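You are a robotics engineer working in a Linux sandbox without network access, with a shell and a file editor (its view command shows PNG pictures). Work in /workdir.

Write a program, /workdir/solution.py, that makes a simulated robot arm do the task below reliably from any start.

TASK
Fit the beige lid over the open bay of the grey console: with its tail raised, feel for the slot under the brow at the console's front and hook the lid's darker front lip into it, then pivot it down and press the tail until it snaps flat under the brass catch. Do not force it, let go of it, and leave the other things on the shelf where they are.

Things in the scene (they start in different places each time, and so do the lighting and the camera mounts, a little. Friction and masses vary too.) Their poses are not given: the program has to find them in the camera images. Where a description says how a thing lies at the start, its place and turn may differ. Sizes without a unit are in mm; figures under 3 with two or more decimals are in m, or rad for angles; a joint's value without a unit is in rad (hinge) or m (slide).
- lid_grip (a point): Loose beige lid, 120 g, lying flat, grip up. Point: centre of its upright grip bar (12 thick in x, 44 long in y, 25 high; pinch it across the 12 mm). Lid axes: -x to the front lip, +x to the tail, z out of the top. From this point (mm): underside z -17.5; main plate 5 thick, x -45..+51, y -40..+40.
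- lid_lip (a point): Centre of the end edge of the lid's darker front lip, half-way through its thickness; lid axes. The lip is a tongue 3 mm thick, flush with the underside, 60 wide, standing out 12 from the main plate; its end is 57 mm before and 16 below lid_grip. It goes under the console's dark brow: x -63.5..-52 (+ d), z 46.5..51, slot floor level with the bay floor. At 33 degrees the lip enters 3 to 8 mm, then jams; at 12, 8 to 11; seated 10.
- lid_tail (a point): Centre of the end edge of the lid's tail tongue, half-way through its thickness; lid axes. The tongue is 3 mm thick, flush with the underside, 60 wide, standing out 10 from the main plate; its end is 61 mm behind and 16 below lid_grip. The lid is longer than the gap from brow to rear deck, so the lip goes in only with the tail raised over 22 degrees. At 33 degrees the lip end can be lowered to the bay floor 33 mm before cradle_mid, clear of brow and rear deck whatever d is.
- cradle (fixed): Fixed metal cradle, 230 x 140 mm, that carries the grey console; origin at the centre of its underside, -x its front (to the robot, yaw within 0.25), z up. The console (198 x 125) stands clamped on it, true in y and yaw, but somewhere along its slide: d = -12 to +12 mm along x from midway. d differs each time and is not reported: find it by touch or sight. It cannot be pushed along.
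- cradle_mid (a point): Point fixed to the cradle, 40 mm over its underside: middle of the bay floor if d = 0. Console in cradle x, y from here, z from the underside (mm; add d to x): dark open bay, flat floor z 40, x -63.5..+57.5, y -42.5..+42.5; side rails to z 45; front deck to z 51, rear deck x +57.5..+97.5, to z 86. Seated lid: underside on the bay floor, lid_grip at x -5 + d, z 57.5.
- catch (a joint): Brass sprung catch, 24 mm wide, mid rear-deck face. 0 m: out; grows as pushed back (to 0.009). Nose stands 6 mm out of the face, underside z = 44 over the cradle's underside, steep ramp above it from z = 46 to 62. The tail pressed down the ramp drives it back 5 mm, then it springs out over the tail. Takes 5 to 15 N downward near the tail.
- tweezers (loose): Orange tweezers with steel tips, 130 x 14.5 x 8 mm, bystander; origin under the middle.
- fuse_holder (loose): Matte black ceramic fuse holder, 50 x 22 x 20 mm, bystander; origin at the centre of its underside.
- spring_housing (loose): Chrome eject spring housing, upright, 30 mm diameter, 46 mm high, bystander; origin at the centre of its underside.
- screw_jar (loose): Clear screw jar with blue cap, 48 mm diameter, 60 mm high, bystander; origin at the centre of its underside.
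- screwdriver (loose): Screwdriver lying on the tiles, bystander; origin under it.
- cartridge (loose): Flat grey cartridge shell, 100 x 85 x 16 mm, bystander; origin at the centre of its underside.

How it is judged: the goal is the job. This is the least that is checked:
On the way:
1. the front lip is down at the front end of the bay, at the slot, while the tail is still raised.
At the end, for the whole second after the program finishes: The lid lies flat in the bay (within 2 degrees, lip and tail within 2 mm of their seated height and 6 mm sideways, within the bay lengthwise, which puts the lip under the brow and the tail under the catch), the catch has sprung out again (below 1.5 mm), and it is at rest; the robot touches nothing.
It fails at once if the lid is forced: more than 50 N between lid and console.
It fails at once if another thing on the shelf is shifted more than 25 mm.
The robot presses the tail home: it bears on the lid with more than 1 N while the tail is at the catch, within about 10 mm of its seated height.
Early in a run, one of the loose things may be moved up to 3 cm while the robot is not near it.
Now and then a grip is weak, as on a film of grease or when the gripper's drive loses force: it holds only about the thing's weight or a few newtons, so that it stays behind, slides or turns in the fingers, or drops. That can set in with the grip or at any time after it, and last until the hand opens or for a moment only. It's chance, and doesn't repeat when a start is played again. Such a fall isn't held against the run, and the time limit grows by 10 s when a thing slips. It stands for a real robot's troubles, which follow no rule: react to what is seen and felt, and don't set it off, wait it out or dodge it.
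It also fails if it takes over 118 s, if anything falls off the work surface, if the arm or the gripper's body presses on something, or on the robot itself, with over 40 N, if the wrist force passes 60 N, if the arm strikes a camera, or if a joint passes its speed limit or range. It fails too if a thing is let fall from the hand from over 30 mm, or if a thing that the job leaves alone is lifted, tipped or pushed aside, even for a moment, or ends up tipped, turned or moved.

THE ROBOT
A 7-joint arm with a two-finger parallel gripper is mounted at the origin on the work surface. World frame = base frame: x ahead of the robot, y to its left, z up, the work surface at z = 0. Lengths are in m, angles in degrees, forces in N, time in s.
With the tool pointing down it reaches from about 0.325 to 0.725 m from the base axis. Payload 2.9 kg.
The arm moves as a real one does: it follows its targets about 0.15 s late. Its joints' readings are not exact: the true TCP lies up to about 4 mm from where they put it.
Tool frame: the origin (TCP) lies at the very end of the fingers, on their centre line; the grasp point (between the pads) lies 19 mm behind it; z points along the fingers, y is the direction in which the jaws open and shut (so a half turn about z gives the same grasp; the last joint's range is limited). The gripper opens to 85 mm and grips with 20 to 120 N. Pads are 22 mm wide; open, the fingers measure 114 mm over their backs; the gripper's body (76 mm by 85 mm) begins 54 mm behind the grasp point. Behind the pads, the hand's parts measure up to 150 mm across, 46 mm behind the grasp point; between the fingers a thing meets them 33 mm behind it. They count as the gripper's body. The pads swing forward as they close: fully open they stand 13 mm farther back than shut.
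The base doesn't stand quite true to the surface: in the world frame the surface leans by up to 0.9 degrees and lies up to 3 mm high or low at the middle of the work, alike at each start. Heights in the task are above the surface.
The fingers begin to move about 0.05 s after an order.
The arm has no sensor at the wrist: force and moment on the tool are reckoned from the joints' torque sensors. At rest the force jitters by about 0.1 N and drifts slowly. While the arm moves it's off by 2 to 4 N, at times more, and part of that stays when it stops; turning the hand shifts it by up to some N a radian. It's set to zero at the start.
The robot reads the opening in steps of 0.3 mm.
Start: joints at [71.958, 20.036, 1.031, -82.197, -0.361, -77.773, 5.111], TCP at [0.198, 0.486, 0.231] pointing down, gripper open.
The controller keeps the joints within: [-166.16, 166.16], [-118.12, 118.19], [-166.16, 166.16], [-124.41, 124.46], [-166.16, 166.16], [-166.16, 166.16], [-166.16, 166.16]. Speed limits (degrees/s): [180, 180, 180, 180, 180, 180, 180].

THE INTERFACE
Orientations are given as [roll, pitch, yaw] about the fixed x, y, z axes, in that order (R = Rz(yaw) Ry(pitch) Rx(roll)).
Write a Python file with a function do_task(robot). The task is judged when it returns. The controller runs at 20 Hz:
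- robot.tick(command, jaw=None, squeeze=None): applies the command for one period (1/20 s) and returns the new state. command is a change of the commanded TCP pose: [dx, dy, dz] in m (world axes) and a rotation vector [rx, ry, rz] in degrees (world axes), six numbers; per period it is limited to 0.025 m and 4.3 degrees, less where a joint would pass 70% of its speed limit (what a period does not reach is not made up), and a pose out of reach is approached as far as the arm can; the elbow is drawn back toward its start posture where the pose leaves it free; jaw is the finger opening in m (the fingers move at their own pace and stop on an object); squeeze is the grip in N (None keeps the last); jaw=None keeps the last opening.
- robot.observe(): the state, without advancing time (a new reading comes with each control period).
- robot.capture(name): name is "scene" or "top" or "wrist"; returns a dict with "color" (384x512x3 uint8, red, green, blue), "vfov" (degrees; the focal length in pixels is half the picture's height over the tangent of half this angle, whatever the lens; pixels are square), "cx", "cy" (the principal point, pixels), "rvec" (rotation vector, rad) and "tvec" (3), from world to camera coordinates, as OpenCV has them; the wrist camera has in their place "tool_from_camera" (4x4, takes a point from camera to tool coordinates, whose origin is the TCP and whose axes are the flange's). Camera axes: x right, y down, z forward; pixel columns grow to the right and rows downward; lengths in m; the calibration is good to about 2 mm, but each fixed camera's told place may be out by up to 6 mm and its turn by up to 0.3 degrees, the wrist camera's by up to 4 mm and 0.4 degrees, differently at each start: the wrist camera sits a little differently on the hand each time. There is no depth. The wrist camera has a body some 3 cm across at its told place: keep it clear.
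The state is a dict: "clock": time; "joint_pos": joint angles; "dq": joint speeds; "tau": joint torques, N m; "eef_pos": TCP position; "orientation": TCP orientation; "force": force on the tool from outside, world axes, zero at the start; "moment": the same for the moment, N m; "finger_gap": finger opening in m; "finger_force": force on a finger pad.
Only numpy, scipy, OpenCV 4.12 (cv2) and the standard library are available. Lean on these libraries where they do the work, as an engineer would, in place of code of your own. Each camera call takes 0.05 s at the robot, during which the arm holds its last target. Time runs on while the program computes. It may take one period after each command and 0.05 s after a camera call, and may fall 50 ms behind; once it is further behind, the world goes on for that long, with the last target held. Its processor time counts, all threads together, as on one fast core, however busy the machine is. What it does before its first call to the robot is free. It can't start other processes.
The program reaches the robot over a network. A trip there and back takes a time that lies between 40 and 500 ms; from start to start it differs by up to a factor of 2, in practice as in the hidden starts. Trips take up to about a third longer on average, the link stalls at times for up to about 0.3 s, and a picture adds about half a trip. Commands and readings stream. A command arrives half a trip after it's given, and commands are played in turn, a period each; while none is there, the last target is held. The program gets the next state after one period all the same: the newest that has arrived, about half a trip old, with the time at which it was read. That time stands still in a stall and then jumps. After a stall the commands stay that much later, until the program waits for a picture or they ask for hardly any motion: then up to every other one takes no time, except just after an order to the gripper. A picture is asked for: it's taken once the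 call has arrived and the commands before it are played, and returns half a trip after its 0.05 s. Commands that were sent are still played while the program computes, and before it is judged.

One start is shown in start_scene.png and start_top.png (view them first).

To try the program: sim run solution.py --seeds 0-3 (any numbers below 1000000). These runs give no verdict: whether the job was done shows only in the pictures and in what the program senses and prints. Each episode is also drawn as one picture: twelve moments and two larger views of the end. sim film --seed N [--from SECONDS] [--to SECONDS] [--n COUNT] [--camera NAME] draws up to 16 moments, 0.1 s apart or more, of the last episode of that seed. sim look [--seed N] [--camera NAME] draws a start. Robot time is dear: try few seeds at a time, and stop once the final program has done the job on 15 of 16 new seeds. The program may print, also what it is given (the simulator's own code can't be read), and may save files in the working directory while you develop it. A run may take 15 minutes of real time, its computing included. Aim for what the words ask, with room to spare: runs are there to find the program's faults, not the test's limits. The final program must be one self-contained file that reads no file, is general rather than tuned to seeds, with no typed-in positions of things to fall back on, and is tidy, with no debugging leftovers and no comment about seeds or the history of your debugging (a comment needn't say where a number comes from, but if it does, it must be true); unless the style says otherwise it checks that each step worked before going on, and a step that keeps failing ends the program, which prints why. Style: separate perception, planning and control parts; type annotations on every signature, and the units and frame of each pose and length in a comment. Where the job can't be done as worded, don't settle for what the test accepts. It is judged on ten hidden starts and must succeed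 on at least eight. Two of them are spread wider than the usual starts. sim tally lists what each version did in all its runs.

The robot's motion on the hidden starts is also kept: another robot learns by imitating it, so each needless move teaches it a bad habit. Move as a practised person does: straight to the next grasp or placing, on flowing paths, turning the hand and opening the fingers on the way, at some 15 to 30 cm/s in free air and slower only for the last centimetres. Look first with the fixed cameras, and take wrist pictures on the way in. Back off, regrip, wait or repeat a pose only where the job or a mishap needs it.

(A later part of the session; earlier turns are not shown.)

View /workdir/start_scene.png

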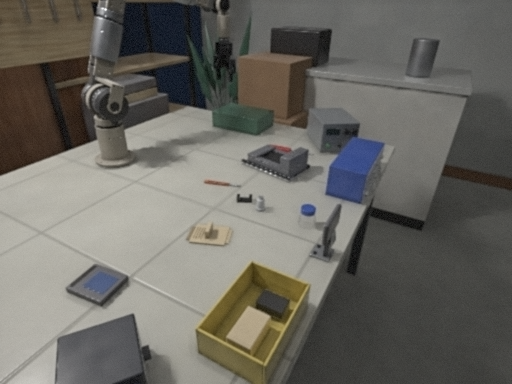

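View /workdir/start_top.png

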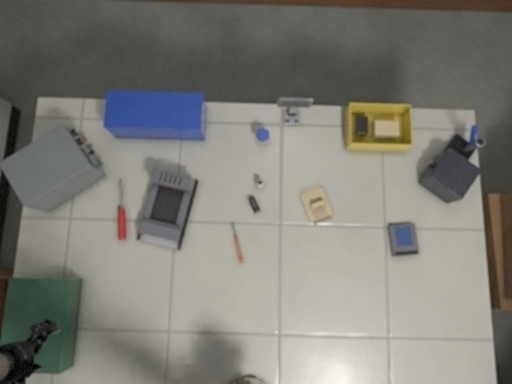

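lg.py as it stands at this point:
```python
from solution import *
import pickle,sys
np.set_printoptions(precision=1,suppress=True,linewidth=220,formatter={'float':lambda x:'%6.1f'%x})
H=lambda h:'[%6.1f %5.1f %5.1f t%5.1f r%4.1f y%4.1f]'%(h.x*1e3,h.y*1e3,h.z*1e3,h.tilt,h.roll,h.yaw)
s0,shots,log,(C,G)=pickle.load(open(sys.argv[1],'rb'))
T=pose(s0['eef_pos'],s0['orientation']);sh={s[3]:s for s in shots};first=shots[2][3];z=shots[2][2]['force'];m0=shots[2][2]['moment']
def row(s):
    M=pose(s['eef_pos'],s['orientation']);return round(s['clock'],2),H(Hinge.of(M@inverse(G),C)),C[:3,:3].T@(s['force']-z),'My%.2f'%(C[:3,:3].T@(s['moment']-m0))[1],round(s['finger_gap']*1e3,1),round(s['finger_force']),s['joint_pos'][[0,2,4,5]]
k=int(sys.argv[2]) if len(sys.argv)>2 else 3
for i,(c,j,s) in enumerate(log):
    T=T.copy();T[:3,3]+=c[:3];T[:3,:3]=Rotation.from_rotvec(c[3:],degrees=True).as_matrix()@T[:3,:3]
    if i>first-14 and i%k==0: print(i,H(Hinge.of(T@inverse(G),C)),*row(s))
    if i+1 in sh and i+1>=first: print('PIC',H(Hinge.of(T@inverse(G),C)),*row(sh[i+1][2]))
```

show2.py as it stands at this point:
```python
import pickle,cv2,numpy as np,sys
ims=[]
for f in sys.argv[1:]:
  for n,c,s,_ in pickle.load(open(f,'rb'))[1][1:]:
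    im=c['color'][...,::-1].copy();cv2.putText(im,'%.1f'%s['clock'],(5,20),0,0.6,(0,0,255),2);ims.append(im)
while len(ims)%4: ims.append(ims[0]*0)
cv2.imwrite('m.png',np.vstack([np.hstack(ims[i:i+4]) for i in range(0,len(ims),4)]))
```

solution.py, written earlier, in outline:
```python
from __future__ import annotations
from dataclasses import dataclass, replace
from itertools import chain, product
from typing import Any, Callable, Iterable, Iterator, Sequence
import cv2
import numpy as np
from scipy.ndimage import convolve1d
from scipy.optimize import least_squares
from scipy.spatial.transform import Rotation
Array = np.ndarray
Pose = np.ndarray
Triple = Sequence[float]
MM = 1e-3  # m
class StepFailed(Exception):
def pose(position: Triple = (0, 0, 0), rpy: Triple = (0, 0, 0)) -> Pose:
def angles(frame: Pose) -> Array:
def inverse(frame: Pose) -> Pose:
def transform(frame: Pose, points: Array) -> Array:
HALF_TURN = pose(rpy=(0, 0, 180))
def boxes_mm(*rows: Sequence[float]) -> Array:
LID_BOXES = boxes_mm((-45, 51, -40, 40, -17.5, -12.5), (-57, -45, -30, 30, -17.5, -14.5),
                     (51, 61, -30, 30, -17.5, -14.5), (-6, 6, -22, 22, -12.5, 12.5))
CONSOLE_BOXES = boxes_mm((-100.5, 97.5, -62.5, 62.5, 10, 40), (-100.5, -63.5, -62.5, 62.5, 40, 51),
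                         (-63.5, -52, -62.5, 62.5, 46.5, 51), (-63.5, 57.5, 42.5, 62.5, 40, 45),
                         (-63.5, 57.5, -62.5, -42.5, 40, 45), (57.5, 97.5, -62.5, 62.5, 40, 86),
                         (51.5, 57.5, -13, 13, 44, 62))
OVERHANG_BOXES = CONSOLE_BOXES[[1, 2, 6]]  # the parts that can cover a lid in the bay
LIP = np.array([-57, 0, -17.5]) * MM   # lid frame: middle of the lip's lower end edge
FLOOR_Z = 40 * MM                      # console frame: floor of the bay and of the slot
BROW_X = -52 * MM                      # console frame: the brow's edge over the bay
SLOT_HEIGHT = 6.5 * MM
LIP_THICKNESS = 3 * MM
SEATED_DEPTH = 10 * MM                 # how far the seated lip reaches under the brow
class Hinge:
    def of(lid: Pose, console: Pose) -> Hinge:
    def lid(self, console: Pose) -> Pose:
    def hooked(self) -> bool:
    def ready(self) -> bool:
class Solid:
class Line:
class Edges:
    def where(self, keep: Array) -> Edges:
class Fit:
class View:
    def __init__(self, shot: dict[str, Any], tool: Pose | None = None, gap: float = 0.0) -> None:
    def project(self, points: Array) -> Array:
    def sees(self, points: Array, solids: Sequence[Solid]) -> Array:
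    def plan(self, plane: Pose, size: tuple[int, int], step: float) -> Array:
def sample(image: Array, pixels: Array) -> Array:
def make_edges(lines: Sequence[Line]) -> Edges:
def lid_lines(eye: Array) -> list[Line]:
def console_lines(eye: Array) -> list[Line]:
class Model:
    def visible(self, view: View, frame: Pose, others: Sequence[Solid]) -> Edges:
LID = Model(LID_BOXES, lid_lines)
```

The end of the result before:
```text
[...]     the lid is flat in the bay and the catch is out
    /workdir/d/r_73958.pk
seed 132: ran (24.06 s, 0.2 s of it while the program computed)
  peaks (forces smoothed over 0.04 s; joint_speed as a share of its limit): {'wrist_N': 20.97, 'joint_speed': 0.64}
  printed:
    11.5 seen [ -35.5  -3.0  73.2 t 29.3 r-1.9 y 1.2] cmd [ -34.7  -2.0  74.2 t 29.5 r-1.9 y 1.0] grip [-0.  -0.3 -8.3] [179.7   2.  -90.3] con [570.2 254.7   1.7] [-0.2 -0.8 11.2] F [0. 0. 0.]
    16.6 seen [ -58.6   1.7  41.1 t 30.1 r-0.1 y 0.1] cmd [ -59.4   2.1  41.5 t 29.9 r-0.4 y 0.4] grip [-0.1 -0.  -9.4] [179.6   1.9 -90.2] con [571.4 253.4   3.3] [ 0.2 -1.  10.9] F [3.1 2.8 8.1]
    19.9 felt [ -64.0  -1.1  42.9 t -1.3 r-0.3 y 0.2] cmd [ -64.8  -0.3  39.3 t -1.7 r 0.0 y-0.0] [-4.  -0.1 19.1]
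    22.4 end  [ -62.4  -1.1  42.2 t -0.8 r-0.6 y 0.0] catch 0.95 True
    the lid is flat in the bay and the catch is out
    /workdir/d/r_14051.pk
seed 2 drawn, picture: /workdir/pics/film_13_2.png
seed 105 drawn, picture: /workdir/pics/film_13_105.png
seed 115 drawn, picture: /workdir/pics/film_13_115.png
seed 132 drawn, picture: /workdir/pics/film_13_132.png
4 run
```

```bash
cd /workdir; cat > t9.py <<'E'
from solution import *
import pickle,sys
np.set_printoptions(precision=1,suppress=True,linewidth=220,formatter={'float':lambda x:'%6.1f'%x})
s0,shots,log,(C,G)=pickle.load(open(sys.argv[1],'rb'));a,b,k=map(int,sys.argv[2:5])
T=pose(s0['eef_pos'],s0['orientation']);sh={s[3]:s for s in shots};a+=shots[1][3];b+=shots[1][3]
row=lambda s:(round(s['clock'],2),s['eef_pos']*1e3,s['orientation'],s['force'],round(s['finger_gap']*1e3,1),round(s['finger_force']),s['joint_pos'])
for i,(c,j,s) in enumerate(log):
    T=T.copy();T[:3,3]+=c[:3];T[:3,:3]=Rotation.from_rotvec(c[3:],degrees=True).as_matrix()@T[:3,:3]
    if a<=i<b:
      if i%k==0: print(i,T[:3,3]*1e3,*row(s))
      if i+1 in sh:
        n,c,s,_=sh[i+1];print('PIC',T[:3,3]*1e3,*row(s))
        if s['finger_gap']>.03: l=locate_loose_lid(View(c,pose(s['eef_pos'],s['orientation']),s['finger_gap']),C);print('  lid',l[:3,3]*1e3,angles(l))
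E
python3 t9.py d/r_73958.pk -8 150 3; python3 lg.py d/r_00091.pk 4 | head -48| cut -c1-160; python3 show2.py d/r_73958.pk d/r_00091.pk
```

View /workdir/m.png

```text
69 [ 507.6 -225.0  100.0] 4.03 [ 473.9 -150.6  116.7] [ 179.9   -0.3  -31.6] [   2.8    1.6    0.6] 42.1 0 [   5.2   28.5  -24.3  -92.5   12.7  -61.5    9.1]
72 [ 507.7 -225.2  100.0] 4.19 [ 489.1 -186.0  110.4] [ 179.8   -0.3  -37.2] [   2.4    1.3    0.1] 42.1 0 [   0.2   31.8  -23.2  -88.3   13.3  -62.4   11.1]
75 [ 507.7 -225.2  100.0] 4.34 [ 499.3 -214.8  105.5] [ 179.8   -0.3  -41.5] [   4.9    1.8   -0.6] 42.1 0 [  -3.8   34.2  -22.1  -85.0   13.4  -63.2   13.1]
PIC [ 507.7 -225.2  100.0] 4.95 [ 508.5 -224.0   98.5] [ 179.8    0.3  -43.3] [   4.1    2.9   -1.0] 42.1 0 [  -7.4   35.2  -18.1  -83.3   11.4  -63.6   15.8]
  lid [ 521.2 -238.4    9.7] [   0.0    0.0   45.4]
78 [ 507.9 -225.4   99.1] 5.03 [ 508.4 -224.7   99.1] [ 179.8    0.2  -43.3] [   3.6    2.7   -0.5] 42.1 0 [  -7.5   35.1  -18.0  -83.3   11.3  -63.6   15.8]
81 [ 510.4 -227.8   88.7] 5.19 [ 508.6 -225.8  100.4] [ 179.9    0.1  -43.4] [   3.8    2.2   -0.7] 42.1 0 [  -7.6   35.0  -18.0  -83.3   11.3  -63.6   15.8]
84 [ 515.6 -232.9   65.9] 5.34 [ 507.9 -225.9  100.3] [ 179.9    0.1  -43.5] [   4.1    2.3   -1.1] 42.1 0 [  -7.6   34.9  -18.0  -83.4   11.3  -63.5   15.9]
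87 [ 520.0 -237.2   42.3] 5.5 [ 508.2 -226.3   99.1] [ 179.9    0.0  -43.5] [   3.7    2.0   -0.5] 42.1 0 [  -8.1   34.8  -17.3  -83.6   10.9  -63.3   16.1]
90 [ 521.2 -238.4   23.7] 5.65 [ 511.5 -228.9   93.6] [-179.9   -0.3  -43.7] [   3.3    1.9    0.8] 42.1 0 [  -8.9   35.1  -16.3  -83.8   10.5  -62.2   16.4]
93 [ 521.2 -238.4   11.8] 5.79 [ 515.3 -232.8   73.2] [-180.0   -0.2  -44.0] [   2.7    1.1   -0.6] 42.1 0 [ -10.0   36.9  -15.0  -84.0   10.3  -60.3   16.7]
96 [ 521.2 -238.4    5.5] 5.95 [ 519.1 -237.3   47.3] [ 179.9    0.0  -44.3] [   2.7    1.4   -0.1] 42.1 0 [ -11.3   39.1  -13.7  -84.3   10.1  -57.9   16.9]
99 [ 521.2 -238.4    2.6] 6.1 [ 520.6 -238.9   27.5] [ 179.9    0.1  -44.4] [   3.7    1.1    0.9] 42.1 0 [ -12.1   40.6  -12.6  -84.8    9.8  -55.8   17.2]
102 [ 521.2 -238.4    2.2] 6.24 [ 520.9 -239.1   15.1] [ 179.9    0.1  -44.4] [   3.8    1.3    1.4] 42.1 0 [ -12.6   41.4  -11.7  -85.4    9.4  -54.3   17.4]
105 [ 521.2 -238.4    2.2] 6.39 [ 521.0 -239.1    7.5] [ 179.9    0.1  -44.4] [   4.3    1.1    0.5] 42.1 0 [ -13.1   41.8  -10.9  -85.8    9.0  -53.4   17.7]
108 [ 521.2 -238.4    2.2] 6.53 [ 521.1 -239.1    3.9] [ 179.9    0.1  -44.4] [   4.0    1.1    1.2] 42.1 0 [ -13.5   42.0  -10.3  -86.0    8.5  -52.9   18.1]
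111 [ 521.2 -238.4    2.2] 6.69 [ 520.8 -239.1    2.0] [ 179.9    0.1  -44.4] [   3.6    1.4    0.7] 34.9 0 [ -13.9   42.0   -9.6  -86.2    8.0  -52.6   18.4]
114 [ 521.2 -238.4    2.2] 6.85 [ 520.1 -241.6    2.7] [ 179.5    0.1  -44.4] [   1.2    2.5   32.5] 11.5 38 [ -14.3   41.9   -9.1  -86.2    7.1  -52.8   18.9]
117 [ 520.3 -241.3    4.5] 6.99 [ 521.2 -241.7    2.9] [ 179.7    0.1  -44.0] [   2.3    1.3   19.2] 10.9 73 [ -14.7   41.7   -8.6  -86.3    6.9  -52.7   18.6]
120 [ 520.1 -241.6    4.7] 7.14 [ 521.1 -241.7    2.9] [ 179.7    0.1  -44.0] [   2.6    1.7   19.3] 10.9 73 [ -15.1   41.6   -8.1  -86.4    6.5  -52.6   18.9]
123 [ 520.1 -241.6    4.7] 7.29 [ 521.1 -241.7    2.9] [ 179.7    0.1  -44.0] [   2.5    2.1   18.1] 10.9 73 [ -15.4   41.5   -7.6  -86.5    6.1  -52.6   19.2]
126 [ 520.1 -241.6    4.9] 7.44 [ 521.3 -242.0    3.0] [ 179.6    0.1  -43.9] [   3.3    3.4   14.9] 10.9 72 [ -15.6   41.4   -7.2  -86.5    5.5  -52.7   19.5]
129 [ 520.2 -241.6    9.1] 7.59 [ 521.6 -242.3    3.1] [ 179.5    0.1  -43.8] [   3.4    3.7   10.7] 11.2 46 [ -15.8   41.4   -6.8  -86.5    5.1  -52.7   19.8]
132 [ 520.2 -241.5   23.5] 7.74 [ 518.1 -245.9    2.1] [ 179.1    0.3  -44.1] [   2.2    1.3    7.4] 32.9 3 [ -16.4   41.4   -6.4  -86.6    4.5  -52.9   20.0]
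135 [ 519.5 -240.2   49.3] 7.9 [ 516.7 -246.9    1.2] [ 179.2    0.5  -44.4] [   3.1    2.3    0.9] 42.1 0 [ -16.9   41.3   -6.0  -86.8    4.3  -52.8   20.4]
138 [ 517.9 -237.5   84.5] 8.04 [ 518.1 -243.6    5.6] [ 179.3    0.4  -44.3] [   4.1    1.3   -0.3] 42.1 0 [ -16.8   40.8   -5.6  -86.9    4.0  -53.2   20.8]
141 [ 516.0 -234.5  121.6] 8.19 [ 518.2 -237.6   18.3] [ 179.3    0.6  -43.9] [   3.6    1.9   -0.9] 42.1 0 [ -16.4   39.6   -5.3  -86.8    3.6  -54.7   21.2]
144 [ 514.6 -232.1  150.5] 8.34 [ 518.4 -238.7   43.3] [ 179.4    0.4  -44.1] [   3.4    1.0   -0.5] 42.1 0 [ -16.7   37.5   -5.1  -86.0    3.2  -57.3   21.6]
147 [ 514.1 -231.4  159.7] 8.49 [ 517.4 -236.5   76.3] [ 179.5    0.3  -44.1] [   3.3    1.9   -0.6] 42.1 0 [ -16.7   34.8   -4.9  -84.9    2.8  -60.9   22.0]
150 [ 514.1 -231.4  160.0] 8.64 [ 516.0 -233.8  112.6] [ 179.7    0.2  -44.1] [   3.6    0.7    0.5] 42.1 0 [ -16.7   32.0   -4.6  -83.4    2.5  -65.1   22.5]
153 [ 514.1 -231.4  160.0] 8.79 [ 514.8 -231.6  142.8] [ 179.8    0.1  -44.1] [   3.4    1.2   -0.3] 42.1 0 [ -16.8   29.9   -4.3  -81.8    2.1  -68.6   22.9]
PIC [ 514.1 -231.4  160.0] 9.39 [ 513.7 -232.1  159.9] [ 179.9    0.1  -44.4] [   4.0    1.5    0.4] 42.1 0 [ -17.7   28.7   -3.1  -80.8    1.5  -70.7   23.5]
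  lid [ 528.4 -235.2   11.6] [   0.0    0.0   46.3]
156 [ 514.2 -231.4  159.0] 9.5 [ 513.7 -232.1  160.0] [ 179.9    0.1  -44.4] [   3.7    1.5    0.4] 42.1 0 [ -17.7   28.7   -3.1  -80.8    1.5  -70.7   23.5]
159 [ 515.6 -231.8  148.2] 9.64 [ 513.8 -232.1  160.1] [ 179.9    0.1  -44.4] [   4.0    1.7    0.2] 42.1 0 [ -17.7   28.7   -3.1  -80.8    1.5  -70.7   23.5]
162 [ 518.5 -232.5  124.3] 9.79 [ 513.7 -232.1  160.1] [ 179.9    0.1  -44.4] [   3.9    1.3    0.3] 42.1 0 [ -17.7   28.7   -3.1  -80.8    1.5  -70.7   23.5]
165 [ 521.8 -233.4   97.5] 9.95 [ 514.0 -232.0  160.0] [ 179.9    0.1  -44.4] [   3.4    1.4    0.3] 42.1 0 [ -17.8   28.7   -2.9  -80.8    1.4  -70.7   23.6]
168 [ 525.1 -234.3   70.8] 10.09 [ 517.9 -233.5  156.3] [-179.8   -0.5  -44.3] [   3.7    1.7    1.6] 42.1 0 [ -18.0   28.9   -2.7  -81.1    1.3  -69.5   23.6]
171 [ 527.7 -235.0   46.1] 10.25 [ 519.5 -233.6  131.5] [-179.9   -0.2  -44.3] [   3.9    2.0    0.7] 42.1 0 [ -18.2   30.5   -2.4  -82.5    1.2  -66.8   23.6]
174 [ 528.4 -235.2   26.8] 10.39 [ 522.5 -234.5  106.8] [-180.0   -0.2  -44.1] [   2.9    2.0    0.9] 42.1 0 [ -18.3   32.2   -2.1  -83.6    1.2  -64.0   23.5]
177 [ 528.4 -235.2   14.4] 10.54 [ 525.9 -235.4   80.1] [-180.0   -0.2  -43.9] [   3.1    2.3    0.3] 42.1 0 [ -18.5   34.3   -1.8  -84.7    1.1  -60.9   23.4]
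180 [ 528.4 -235.2    7.8] 10.7 [ 528.6 -236.1   53.8] [-180.0   -0.2  -43.7] [   3.3    2.8   -0.3] 42.1 0 [ -18.7   36.3   -1.4  -85.6    0.9  -58.0   23.4]
183 [ 528.4 -235.2    4.6] 10.84 [ 529.2 -236.2   33.8] [ 180.0   -0.1  -43.6] [   3.5    2.3    0.3] 42.1 0 [ -18.8   37.9   -1.2  -86.3    0.8  -55.7   23.3]
186 [ 528.4 -235.2    4.1] 10.99 [ 528.7 -236.1   18.8] [ 179.9    0.0  -43.6] [   3.1    1.6    0.4] 42.1 0 [ -19.0   39.1   -1.1  -86.9    0.7  -54.1   23.3]
189 [ 528.4 -235.2    4.1] 11.14 [ 528.5 -236.0   10.3] [ 179.9    0.0  -43.5] [   2.9    1.5    0.5] 42.1 0 [ -19.0   39.7   -0.9  -87.2    0.7  -53.2   23.4]
192 [ 528.4 -235.2    4.1] 11.3 [ 528.4 -235.9    5.9] [ 179.9    0.1  -43.6] [   2.9    1.6   -0.0] 42.1 0 [ -19.1   40.0   -0.8  -87.4    0.6  -52.7   23.5]
195 [ 528.4 -235.2    4.1] 11.44 [ 528.4 -236.0    4.8] [ 179.9    0.1  -43.6] [   2.5    1.1    0.3] 34.9 0 [ -19.2   40.1   -0.7  -87.5    0.5  -52.5   23.6]
198 [ 528.4 -235.2    4.1] 11.59 [ 528.2 -236.0    4.5] [ 179.9    0.1  -43.6] [   2.0    1.0    0.3] 12.5 0 [ -19.3   40.1   -0.6  -87.5    0.4  -52.5   23.6]
201 [ 528.4 -235.2    5.1] 11.74 [ 528.4 -236.2    4.8] [ 179.9    0.1  -43.5] [   1.7    1.2    8.2] 10.5 70 [ -19.3   40.1   -0.5  -87.5    0.3  -52.5   23.7]
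204 [ 528.4 -235.2   16.1] 11.89 [ 528.4 -236.1    4.8] [ 179.9    0.1  -43.6] [   1.4    1.5    8.5] 10.5 70 [ -19.4   40.1   -0.4  -87.5    0.2  -52.6   23.7]
207 [ 528.4 -235.0   40.1] 12.04 [ 528.4 -236.2    4.8] [ 179.9    0.1  -43.6] [   1.1    1.6    9.1] 10.5 70 [ -19.5   40.1   -0.3  -87.5    0.1  -52.6   23.8]
210 [ 528.5 -229.1   66.1] 12.2 [ 528.4 -236.2    4.7] [ 179.9    0.1  -43.6] [   1.3    1.5    9.6] 10.5 70 [ -19.5   40.1   -0.2  -87.5    0.1  -52.6   23.8]
213 [ 528.7 -207.5   89.5] 12.34 [ 525.4 -234.6    8.3] [ 179.7    0.6  -43.7] [   2.6    1.5   -1.8] 10.5 68 [ -19.6   39.7   -0.1  -87.5    0.0  -53.5   24.0]
216 [ 529.0 -177.2  110.6] 12.48 [ 524.4 -234.5   29.1] [ 179.6    0.7  -43.6] [   3.0    0.8   -0.4] 10.5 68 [ -19.6   38.0   -0.0  -86.9   -0.1  -55.9   24.0]
219 [ 529.3 -143.7  124.2] 12.64 [ 524.9 -232.7   56.6] [ 179.7    0.4  -44.0] [   3.5    1.3    0.1] 10.5 68 [ -19.5   35.7    0.1  -86.1   -0.1  -58.7   24.6]
222 [ 529.7 -107.0  128.7] 12.79 [ 523.3 -220.8   82.5] [ 179.6    0.2  -44.6] [   2.4   -0.3   -1.1] 10.5 68 [ -18.1   33.2   -0.2  -86.0   -0.2  -61.2   26.4]
225 [ 530.0  -69.6  131.5] 12.95 [ 533.0 -181.6  108.3] [-179.8   -0.3  -43.6] [   3.2    1.1    0.1] 10.5 68 [ -14.6   30.3    0.4  -86.2   -0.2  -63.1   29.4]
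136 [ -26.7  12.7  77.7 t 30.2 r-0.9 y 0.7] 8.16 [ -47.6  35.1 108.4 t 24.3 r-1.2 y 6.9] [  -0.4   -2.1   -0.3] My-0.16 10.5 69 [   1.6   -3.6    6.8  -41.6]
140 [ -26.7  12.7  73.9 t 30.2 r-0.9 y 0.7] 8.36 [ -31.1  11.7 104.8 t 29.2 r-1.3 y 1.9] [  -0.4   -1.5    0.5] My-0.10 10.5 69 [   0.9   -5.2    7.6  -34.6]
144 [ -26.7  12.7  73.8 t 30.2 r-0.9 y 0.7] 8.56 [ -27.1   6.9  91.2 t 30.4 r-1.2 y 0.7] [   0.9   -0.4   -1.1] My0.15 10.5 69 [   0.7   -5.3    7.9  -31.2]
PIC [ -26.7  12.7  73.8 t 30.2 r-0.9 y 0.7] 9.38 [ -26.9  12.3  73.6 t 30.3 r-1.1 y 0.8] [   0.0    0.0    0.0] My0.00 10.5 69 [   0.4   -4.3    7.4  -29.0]
148 [ -26.8  12.6  73.7 t 30.2 r-0.9 y 0.7] 9.49 [ -27.0  11.9  73.6 t 30.3 r-1.1 y 0.8] [   0.3    0.4    0.2] My0.01 10.5 69 [   0.4   -4.3    7.3  -29.0]
152 [ -30.4   8.8  67.7 t 30.5 r-0.5 y 0.5] 9.69 [ -27.0  11.7  73.6 t 30.3 r-1.1 y 0.8] [   0.0    0.3    0.1] My0.02 10.5 69 [   0.4   -4.3    7.3  -29.0]
156 [ -37.6   1.3  55.8 t 31.0 r 0.3 y 0.2] 9.9 [ -26.9  11.7  73.6 t 30.3 r-1.1 y 0.8] [   0.3    0.3    0.1] My0.03 10.5 69 [   0.4   -4.3    7.3  -29.0]
160 [ -42.3  -3.7  45.8 t 31.4 r 0.8 y-0.0] 10.1 [ -27.7  11.1  71.4 t 30.4 r-1.0 y 0.8] [   0.5    0.8   -0.3] My0.00 10.5 69 [   0.1   -4.0    7.3  -28.6]
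164 [ -42.5  -4.0  39.9 t 31.4 r 0.9 y-0.0] 10.3 [ -34.0   5.0  60.4 t 30.4 r-0.6 y 0.7] [  -0.3   -0.3   -0.3] My0.01 10.5 69 [  -1.7   -2.7    8.1  -27.0]
168 [ -42.5  -4.0  37.9 t 31.4 r 0.9 y-0.0] 10.5 [ -39.8  -1.9  51.5 t 31.1 r 0.2 y 0.3] [  -0.4   -0.9   -0.1] My-0.06 10.5 69 [  -4.0   -1.1    9.6  -24.8]
172 [ -43.4  -3.9  37.3 t 31.4 r 0.9 y-0.0] 10.7 [ -42.5  -6.8  45.2 t 31.5 r 0.6 y-0.0] [  -0.8   -0.6   -0.6] My-0.11 10.5 69 [  -5.5   -0.1   10.4  -23.4]
176 [ -44.5  -3.9  36.4 t 31.4 r 0.9 y-0.0] 10.9 [ -41.5  -6.8  43.7 t 31.9 r 0.6 y-0.0] [  -0.6   -0.9   -0.2] My-0.13 10.5 69 [  -5.7    0.2   10.5  -22.7]
180 [ -45.7  -3.8  35.6 t 31.4 r 0.9 y-0.0] 11.1 [ -41.8  -1.9  40.0 t 31.7 r 0.7 y 0.4] [  -0.3    0.2    0.2] My-0.10 10.5 69 [  -5.4    0.3   10.5  -22.5]
184 [ -46.9  -4.1  34.8 t 31.4 r 0.9 y-0.0] 11.12 [ -41.8  -2.1  39.7 t 31.7 r 0.7 y 0.4] [  -0.4   -0.5    1.1] My-0.14 10.5 69 [  -5.4    0.3   10.5  -22.5]
188 [ -49.1  -4.2  39.0 t 31.4 r 0.9 y-0.0] 11.5 [ -41.7  -3.8  39.0 t 32.0 r 0.6 y 0.2] [   0.2    0.3   10.4] My-0.70 10.5 70 [  -5.6    0.4   10.5  -22.0]
192 [ -52.3  -4.2  39.0 t 31.4 r 0.9 y-0.0] 11.71 [ -41.6  -3.9  38.9 t 32.0 r 0.6 y 0.2] [  -0.4    0.6   12.0] My-0.69 10.5 70 [  -5.6    0.4   10.5  -21.9]
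196 [ -55.5  -4.2  38.9 t 31.4 r 0.9 y-0.0] 11.91 [ -41.3  -3.9  38.5 t 32.2 r 0.6 y 0.2] [  -1.5    1.3   16.3] My-0.67 10.5 71 [  -5.7    0.5   10.5  -21.6]
200 [ -58.7  -4.2  38.8 t 31.4 r 0.9 y-0.0] 12.1 [ -41.1  -3.9  38.3 t 32.3 r 0.6 y 0.2] [  -0.5    2.2   19.9] My-1.03 10.5 71 [  -5.7    0.6   10.5  -21.4]
204 [ -59.3  -4.2  38.8 t 31.4 r 0.9 y-0.0] 12.3 [ -44.0  -4.8  39.0 t 32.2 r 0.5 y 0.3] [   2.9   -0.3   10.3] My-1.08 10.5 70 [  -5.8    0.6   10.5  -21.4]
208 [ -59.9  -4.1  38.8 t 31.4 r 0.9 y-0.0] 12.5 [ -48.3  -5.6  38.8 t 32.0 r 0.4 y 0.4] [   3.5   -0.3   10.1] My-1.10 10.5 70 [  -5.9    0.6   10.5  -21.4]
212 [ -60.5  -3.8  38.8 t 31.4 r 0.9 y-0.0] 12.7 [ -51.8  -6.1  38.8 t 32.0 r 0.4 y 0.3] [   3.3   -1.2   10.0] My-1.00 10.5 70 [  -6.0    0.6   10.6  -21.2]
216 [ -61.1  -3.6  38.8 t 31.4 r 0.9 y-0.0] 12.9 [ -54.4  -6.1  38.7 t 32.0 r 0.4 y 0.3] [   3.1   -1.0    9.9] My-0.93 10.5 70 [  -6.0    0.6   10.7  -21.0]
220 [ -61.7  -3.3  38.8 t 31.4 r 0.9 y-0.0] 13.09 [ -55.3  -6.1  38.7 t 32.0 r 0.4 y 0.3] [   3.0   -1.2    9.9] My-0.93 10.5 70 [  -6.1    0.6   10.7  -20.9]
224 [ -62.3  -3.1  38.8 t 31.4 r 0.9 y-0.0] 13.3 [ -56.0  -6.1  38.7 t 32.0 r 0.4 y 0.4] [   2.8   -1.0   10.1] My-0.94 10.5 70 [  -6.1    0.6   10.7  -20.9]
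228 [ -62.9  -2.8  38.7 t 31.4 r 0.9 y-0.0] 13.5 [ -56.6  -6.1  38.7 t 32.0 r 0.4 y 0.4] [   3.0   -1.2   10.1] My-0.98 10.5 70 [  -6.1    0.6   10.7  -20.8]
232 [ -63.5  -2.6  38.7 t 31.4 r 0.9 y-0.0] 13.7 [ -57.0  -6.1  38.7 t 32.0 r 0.4 y 0.3] [   4.3   -1.5    9.4] My-1.10 10.5 70 [  -6.1    0.6   10.7  -20.7]
236 [ -64.1  -2.3  38.7 t 31.4 r 0.9 y-0.0] 13.9 [ -57.3  -6.0  38.8 t 32.0 r 0.4 y 0.3] [   4.9   -1.1    9.0] My-1.27 10.5 70 [  -6.1    0.6   10.7  -20.7]
240 [ -64.7  -2.1  38.7 t 31.4 r 0.9 y-0.0] 14.11 [ -57.6  -6.0  38.8 t 32.1 r 0.4 y 0.3] [   6.3   -1.1    7.7] My-1.53 10.5 69 [  -6.1    0.6   10.8  -20.6]
244 [ -58.9  -2.1  38.8 t 31.4 r 0.9 y-0.0] 14.3 [ -57.8  -6.0  38.9 t 32.1 r 0.4 y 0.3] [   7.4   -1.0    6.8] My-1.75 10.5 69 [  -6.1    0.6   10.8  -20.5]
248 [ -58.6  -2.1  38.8 t 31.4 r 0.9 y-0.0] 14.5 [ -58.0  -5.9  39.0 t 32.2 r 0.4 y 0.2] [   9.3   -1.1    5.6] My-1.99 10.5 69 [  -6.1    0.6   10.8  -20.4]
PIC [ -58.6  -2.1  38.8 t 31.4 r 0.9 y-0.0] 15.39 [ -57.9  -5.7  39.1 t 31.9 r 0.6 y-0.0] [   5.0   -1.2    1.8] My-1.00 10.5 69 [  -6.1    0.6   10.7  -20.9]
252 [ -58.5  -2.1  38.9 t 31.4 r 0.8 y-0.0] 15.49 [ -57.9  -5.7  39.0 t 31.9 r 0.6 y-0.0] [   5.0   -1.5    1.6] My-1.01 10.5 69 [  -6.1    0.6   10.7  -20.9]
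256 [ -56.3  -2.8  39.2 t 31.1 r 0.8 y-0.0] 15.69 [ -57.9  -5.7  39.0 t 31.9 r 0.6 y-0.0] [   4.7   -1.2    1.6] My-1.00 10.5 69 [  -6.1    0.6   10.7  -20.9]
260 [ -52.0  -4.2  39.8 t 30.5 r 0.7 y-0.0] 15.89 [ -58.0  -5.7  39.0 t 31.9 r 0.6 y-0.0] [   5.0   -1.5    1.8] My-1.03 10.5 69 [  -6.1    0.6   10.7  -20.9]
264 [ -48.0  -5.1  42.1 t 30.0 r 0.6 y-0.0] 16.09 [ -57.8  -5.7  39.1 t 31.7 r 0.7 y-0.1] [   3.8   -1.5    3.1] My-0.86 10.5 69 [  -6.1    0.6   10.6  -21.2]
268 [ -45.9  -3.9  51.4 t 29.9 r 0.4 y-0.0] 16.29 [ -57.3  -5.8  38.8 t 30.8 r 0.8 y-0.2] [  -2.0   -1.4    7.7] My0.00 10.5 70 [  -5.9    0.3   10.2  -22.6]
272 [ -44.5  -1.9  63.1 t 29.9 r 0.2 y-0.1] 16.49 [ -53.4  -5.7  39.1 t 30.2 r 0.8 y-0.3] [  -0.8   -0.9    5.9] My-0.11 10.5 70 [  -5.6    0.1    9.8  -23.9]
276 [ -43.3  -0.3  72.9 t 29.9 r 0.1 y-0.1] 16.69 [ -50.5  -5.1  41.9 t 29.7 r 0.6 y-0.2] [  -0.1   -0.5   -0.5] My0.05 10.5 69 [  -5.1   -0.2    9.2  -25.1]
280 [ -43.0   0.1  75.2 t 29.9 r 0.0 y-0.1] 16.89 [ -48.0  -1.3  48.8 t 29.4 r 0.4 y 0.2] [   0.1   -0.6   -0.9] My0.06 10.5 69 [  -4.2   -0.8    8.5  -26.4]
284 [ -43.0   0.1  75.3 t 29.9 r 0.0 y-0.1] 17.09 [ -44.6   1.1  63.8 t 29.8 r 0.1 y 0.3] [  -0.2   -0.9    0.0] My-0.04 10.5 69 [  -3.4   -1.3    7.9  -27.7]
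PIC [ -43.0   0.1  75.3 t 29.9 r 0.0 y-0.1] 17.84 [ -43.3  -1.0  75.5 t 30.0 r-0.2 y 0.1] [  -0.2   -0.5   -0.5] My-0.06 10.5 69 [  -3.2   -1.6    7.1  -28.8]
288 [ -43.0   0.1  74.4 t 29.9 r 0.0 y-0.1] 17.94 [ -43.3  -1.3  75.6 t 30.0 r-0.2 y 0.0] [  -0.3   -0.6   -0.6] My-0.04 10.5 69 [  -3.3   -1.6    7.1  -28.8]
292 [ -42.6  -0.3  63.0 t 30.3 r 0.5 y-0.0] 18.15 [ -43.2  -0.8  75.5 t 30.0 r-0.1 y 0.0] [  -0.3   -0.5   -0.6] My-0.04 10.5 69 [  -3.3   -1.5    7.1  -28.8]
296 [ -42.1  -0.8  48.9 t 30.8 r 0.9 y 0.0] 18.34 [ -43.2  -0.8  75.4 t 30.0 r-0.1 y 0.0] [  -0.4   -0.4   -0.7] My-0.04 10.5 69 [  -3.3   -1.5    7.1  -28.8]
300 [ -42.0  -0.8  42.1 t 30.8 r 1.0 y 0.0] 18.54 [ -40.9  -1.3  75.8 t 30.4 r-0.2 y 0.2] [   0.6   -0.2   -0.7] My-0.01 10.5 69 [  -3.6   -1.1    7.1  -28.4]
304 [ -41.9  -0.8  39.3 t 30.8 r 1.0 y 0.0] 18.74 [ -40.5  -2.0  64.3 t 31.0 r 0.2 y 0.3] [   0.7   -1.0    0.2] My0.10 10.5 69 [  -4.7   -0.1    7.9  -26.4]
308 [ -42.8  -0.8  38.7 t 30.8 r 1.0 y 0.0] 18.94 [ -41.7  -2.2  49.4 t 31.0 r 0.7 y 0.2] [  -0.4    0.4   -0.7] My-0.02 10.5 69 [  -5.6    0.7    8.7  -24.6]
312 [ -44.0  -0.7  37.9 t 30.8 r 1.0 y 0.0] 19.14 [ -41.9  -1.8  42.0 t 31.0 r 0.8 y 0.2] [  -0.6   -0.1   -0.9] My-0.10 10.5 69 [  -5.8    0.9    8.9  -23.7]
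```

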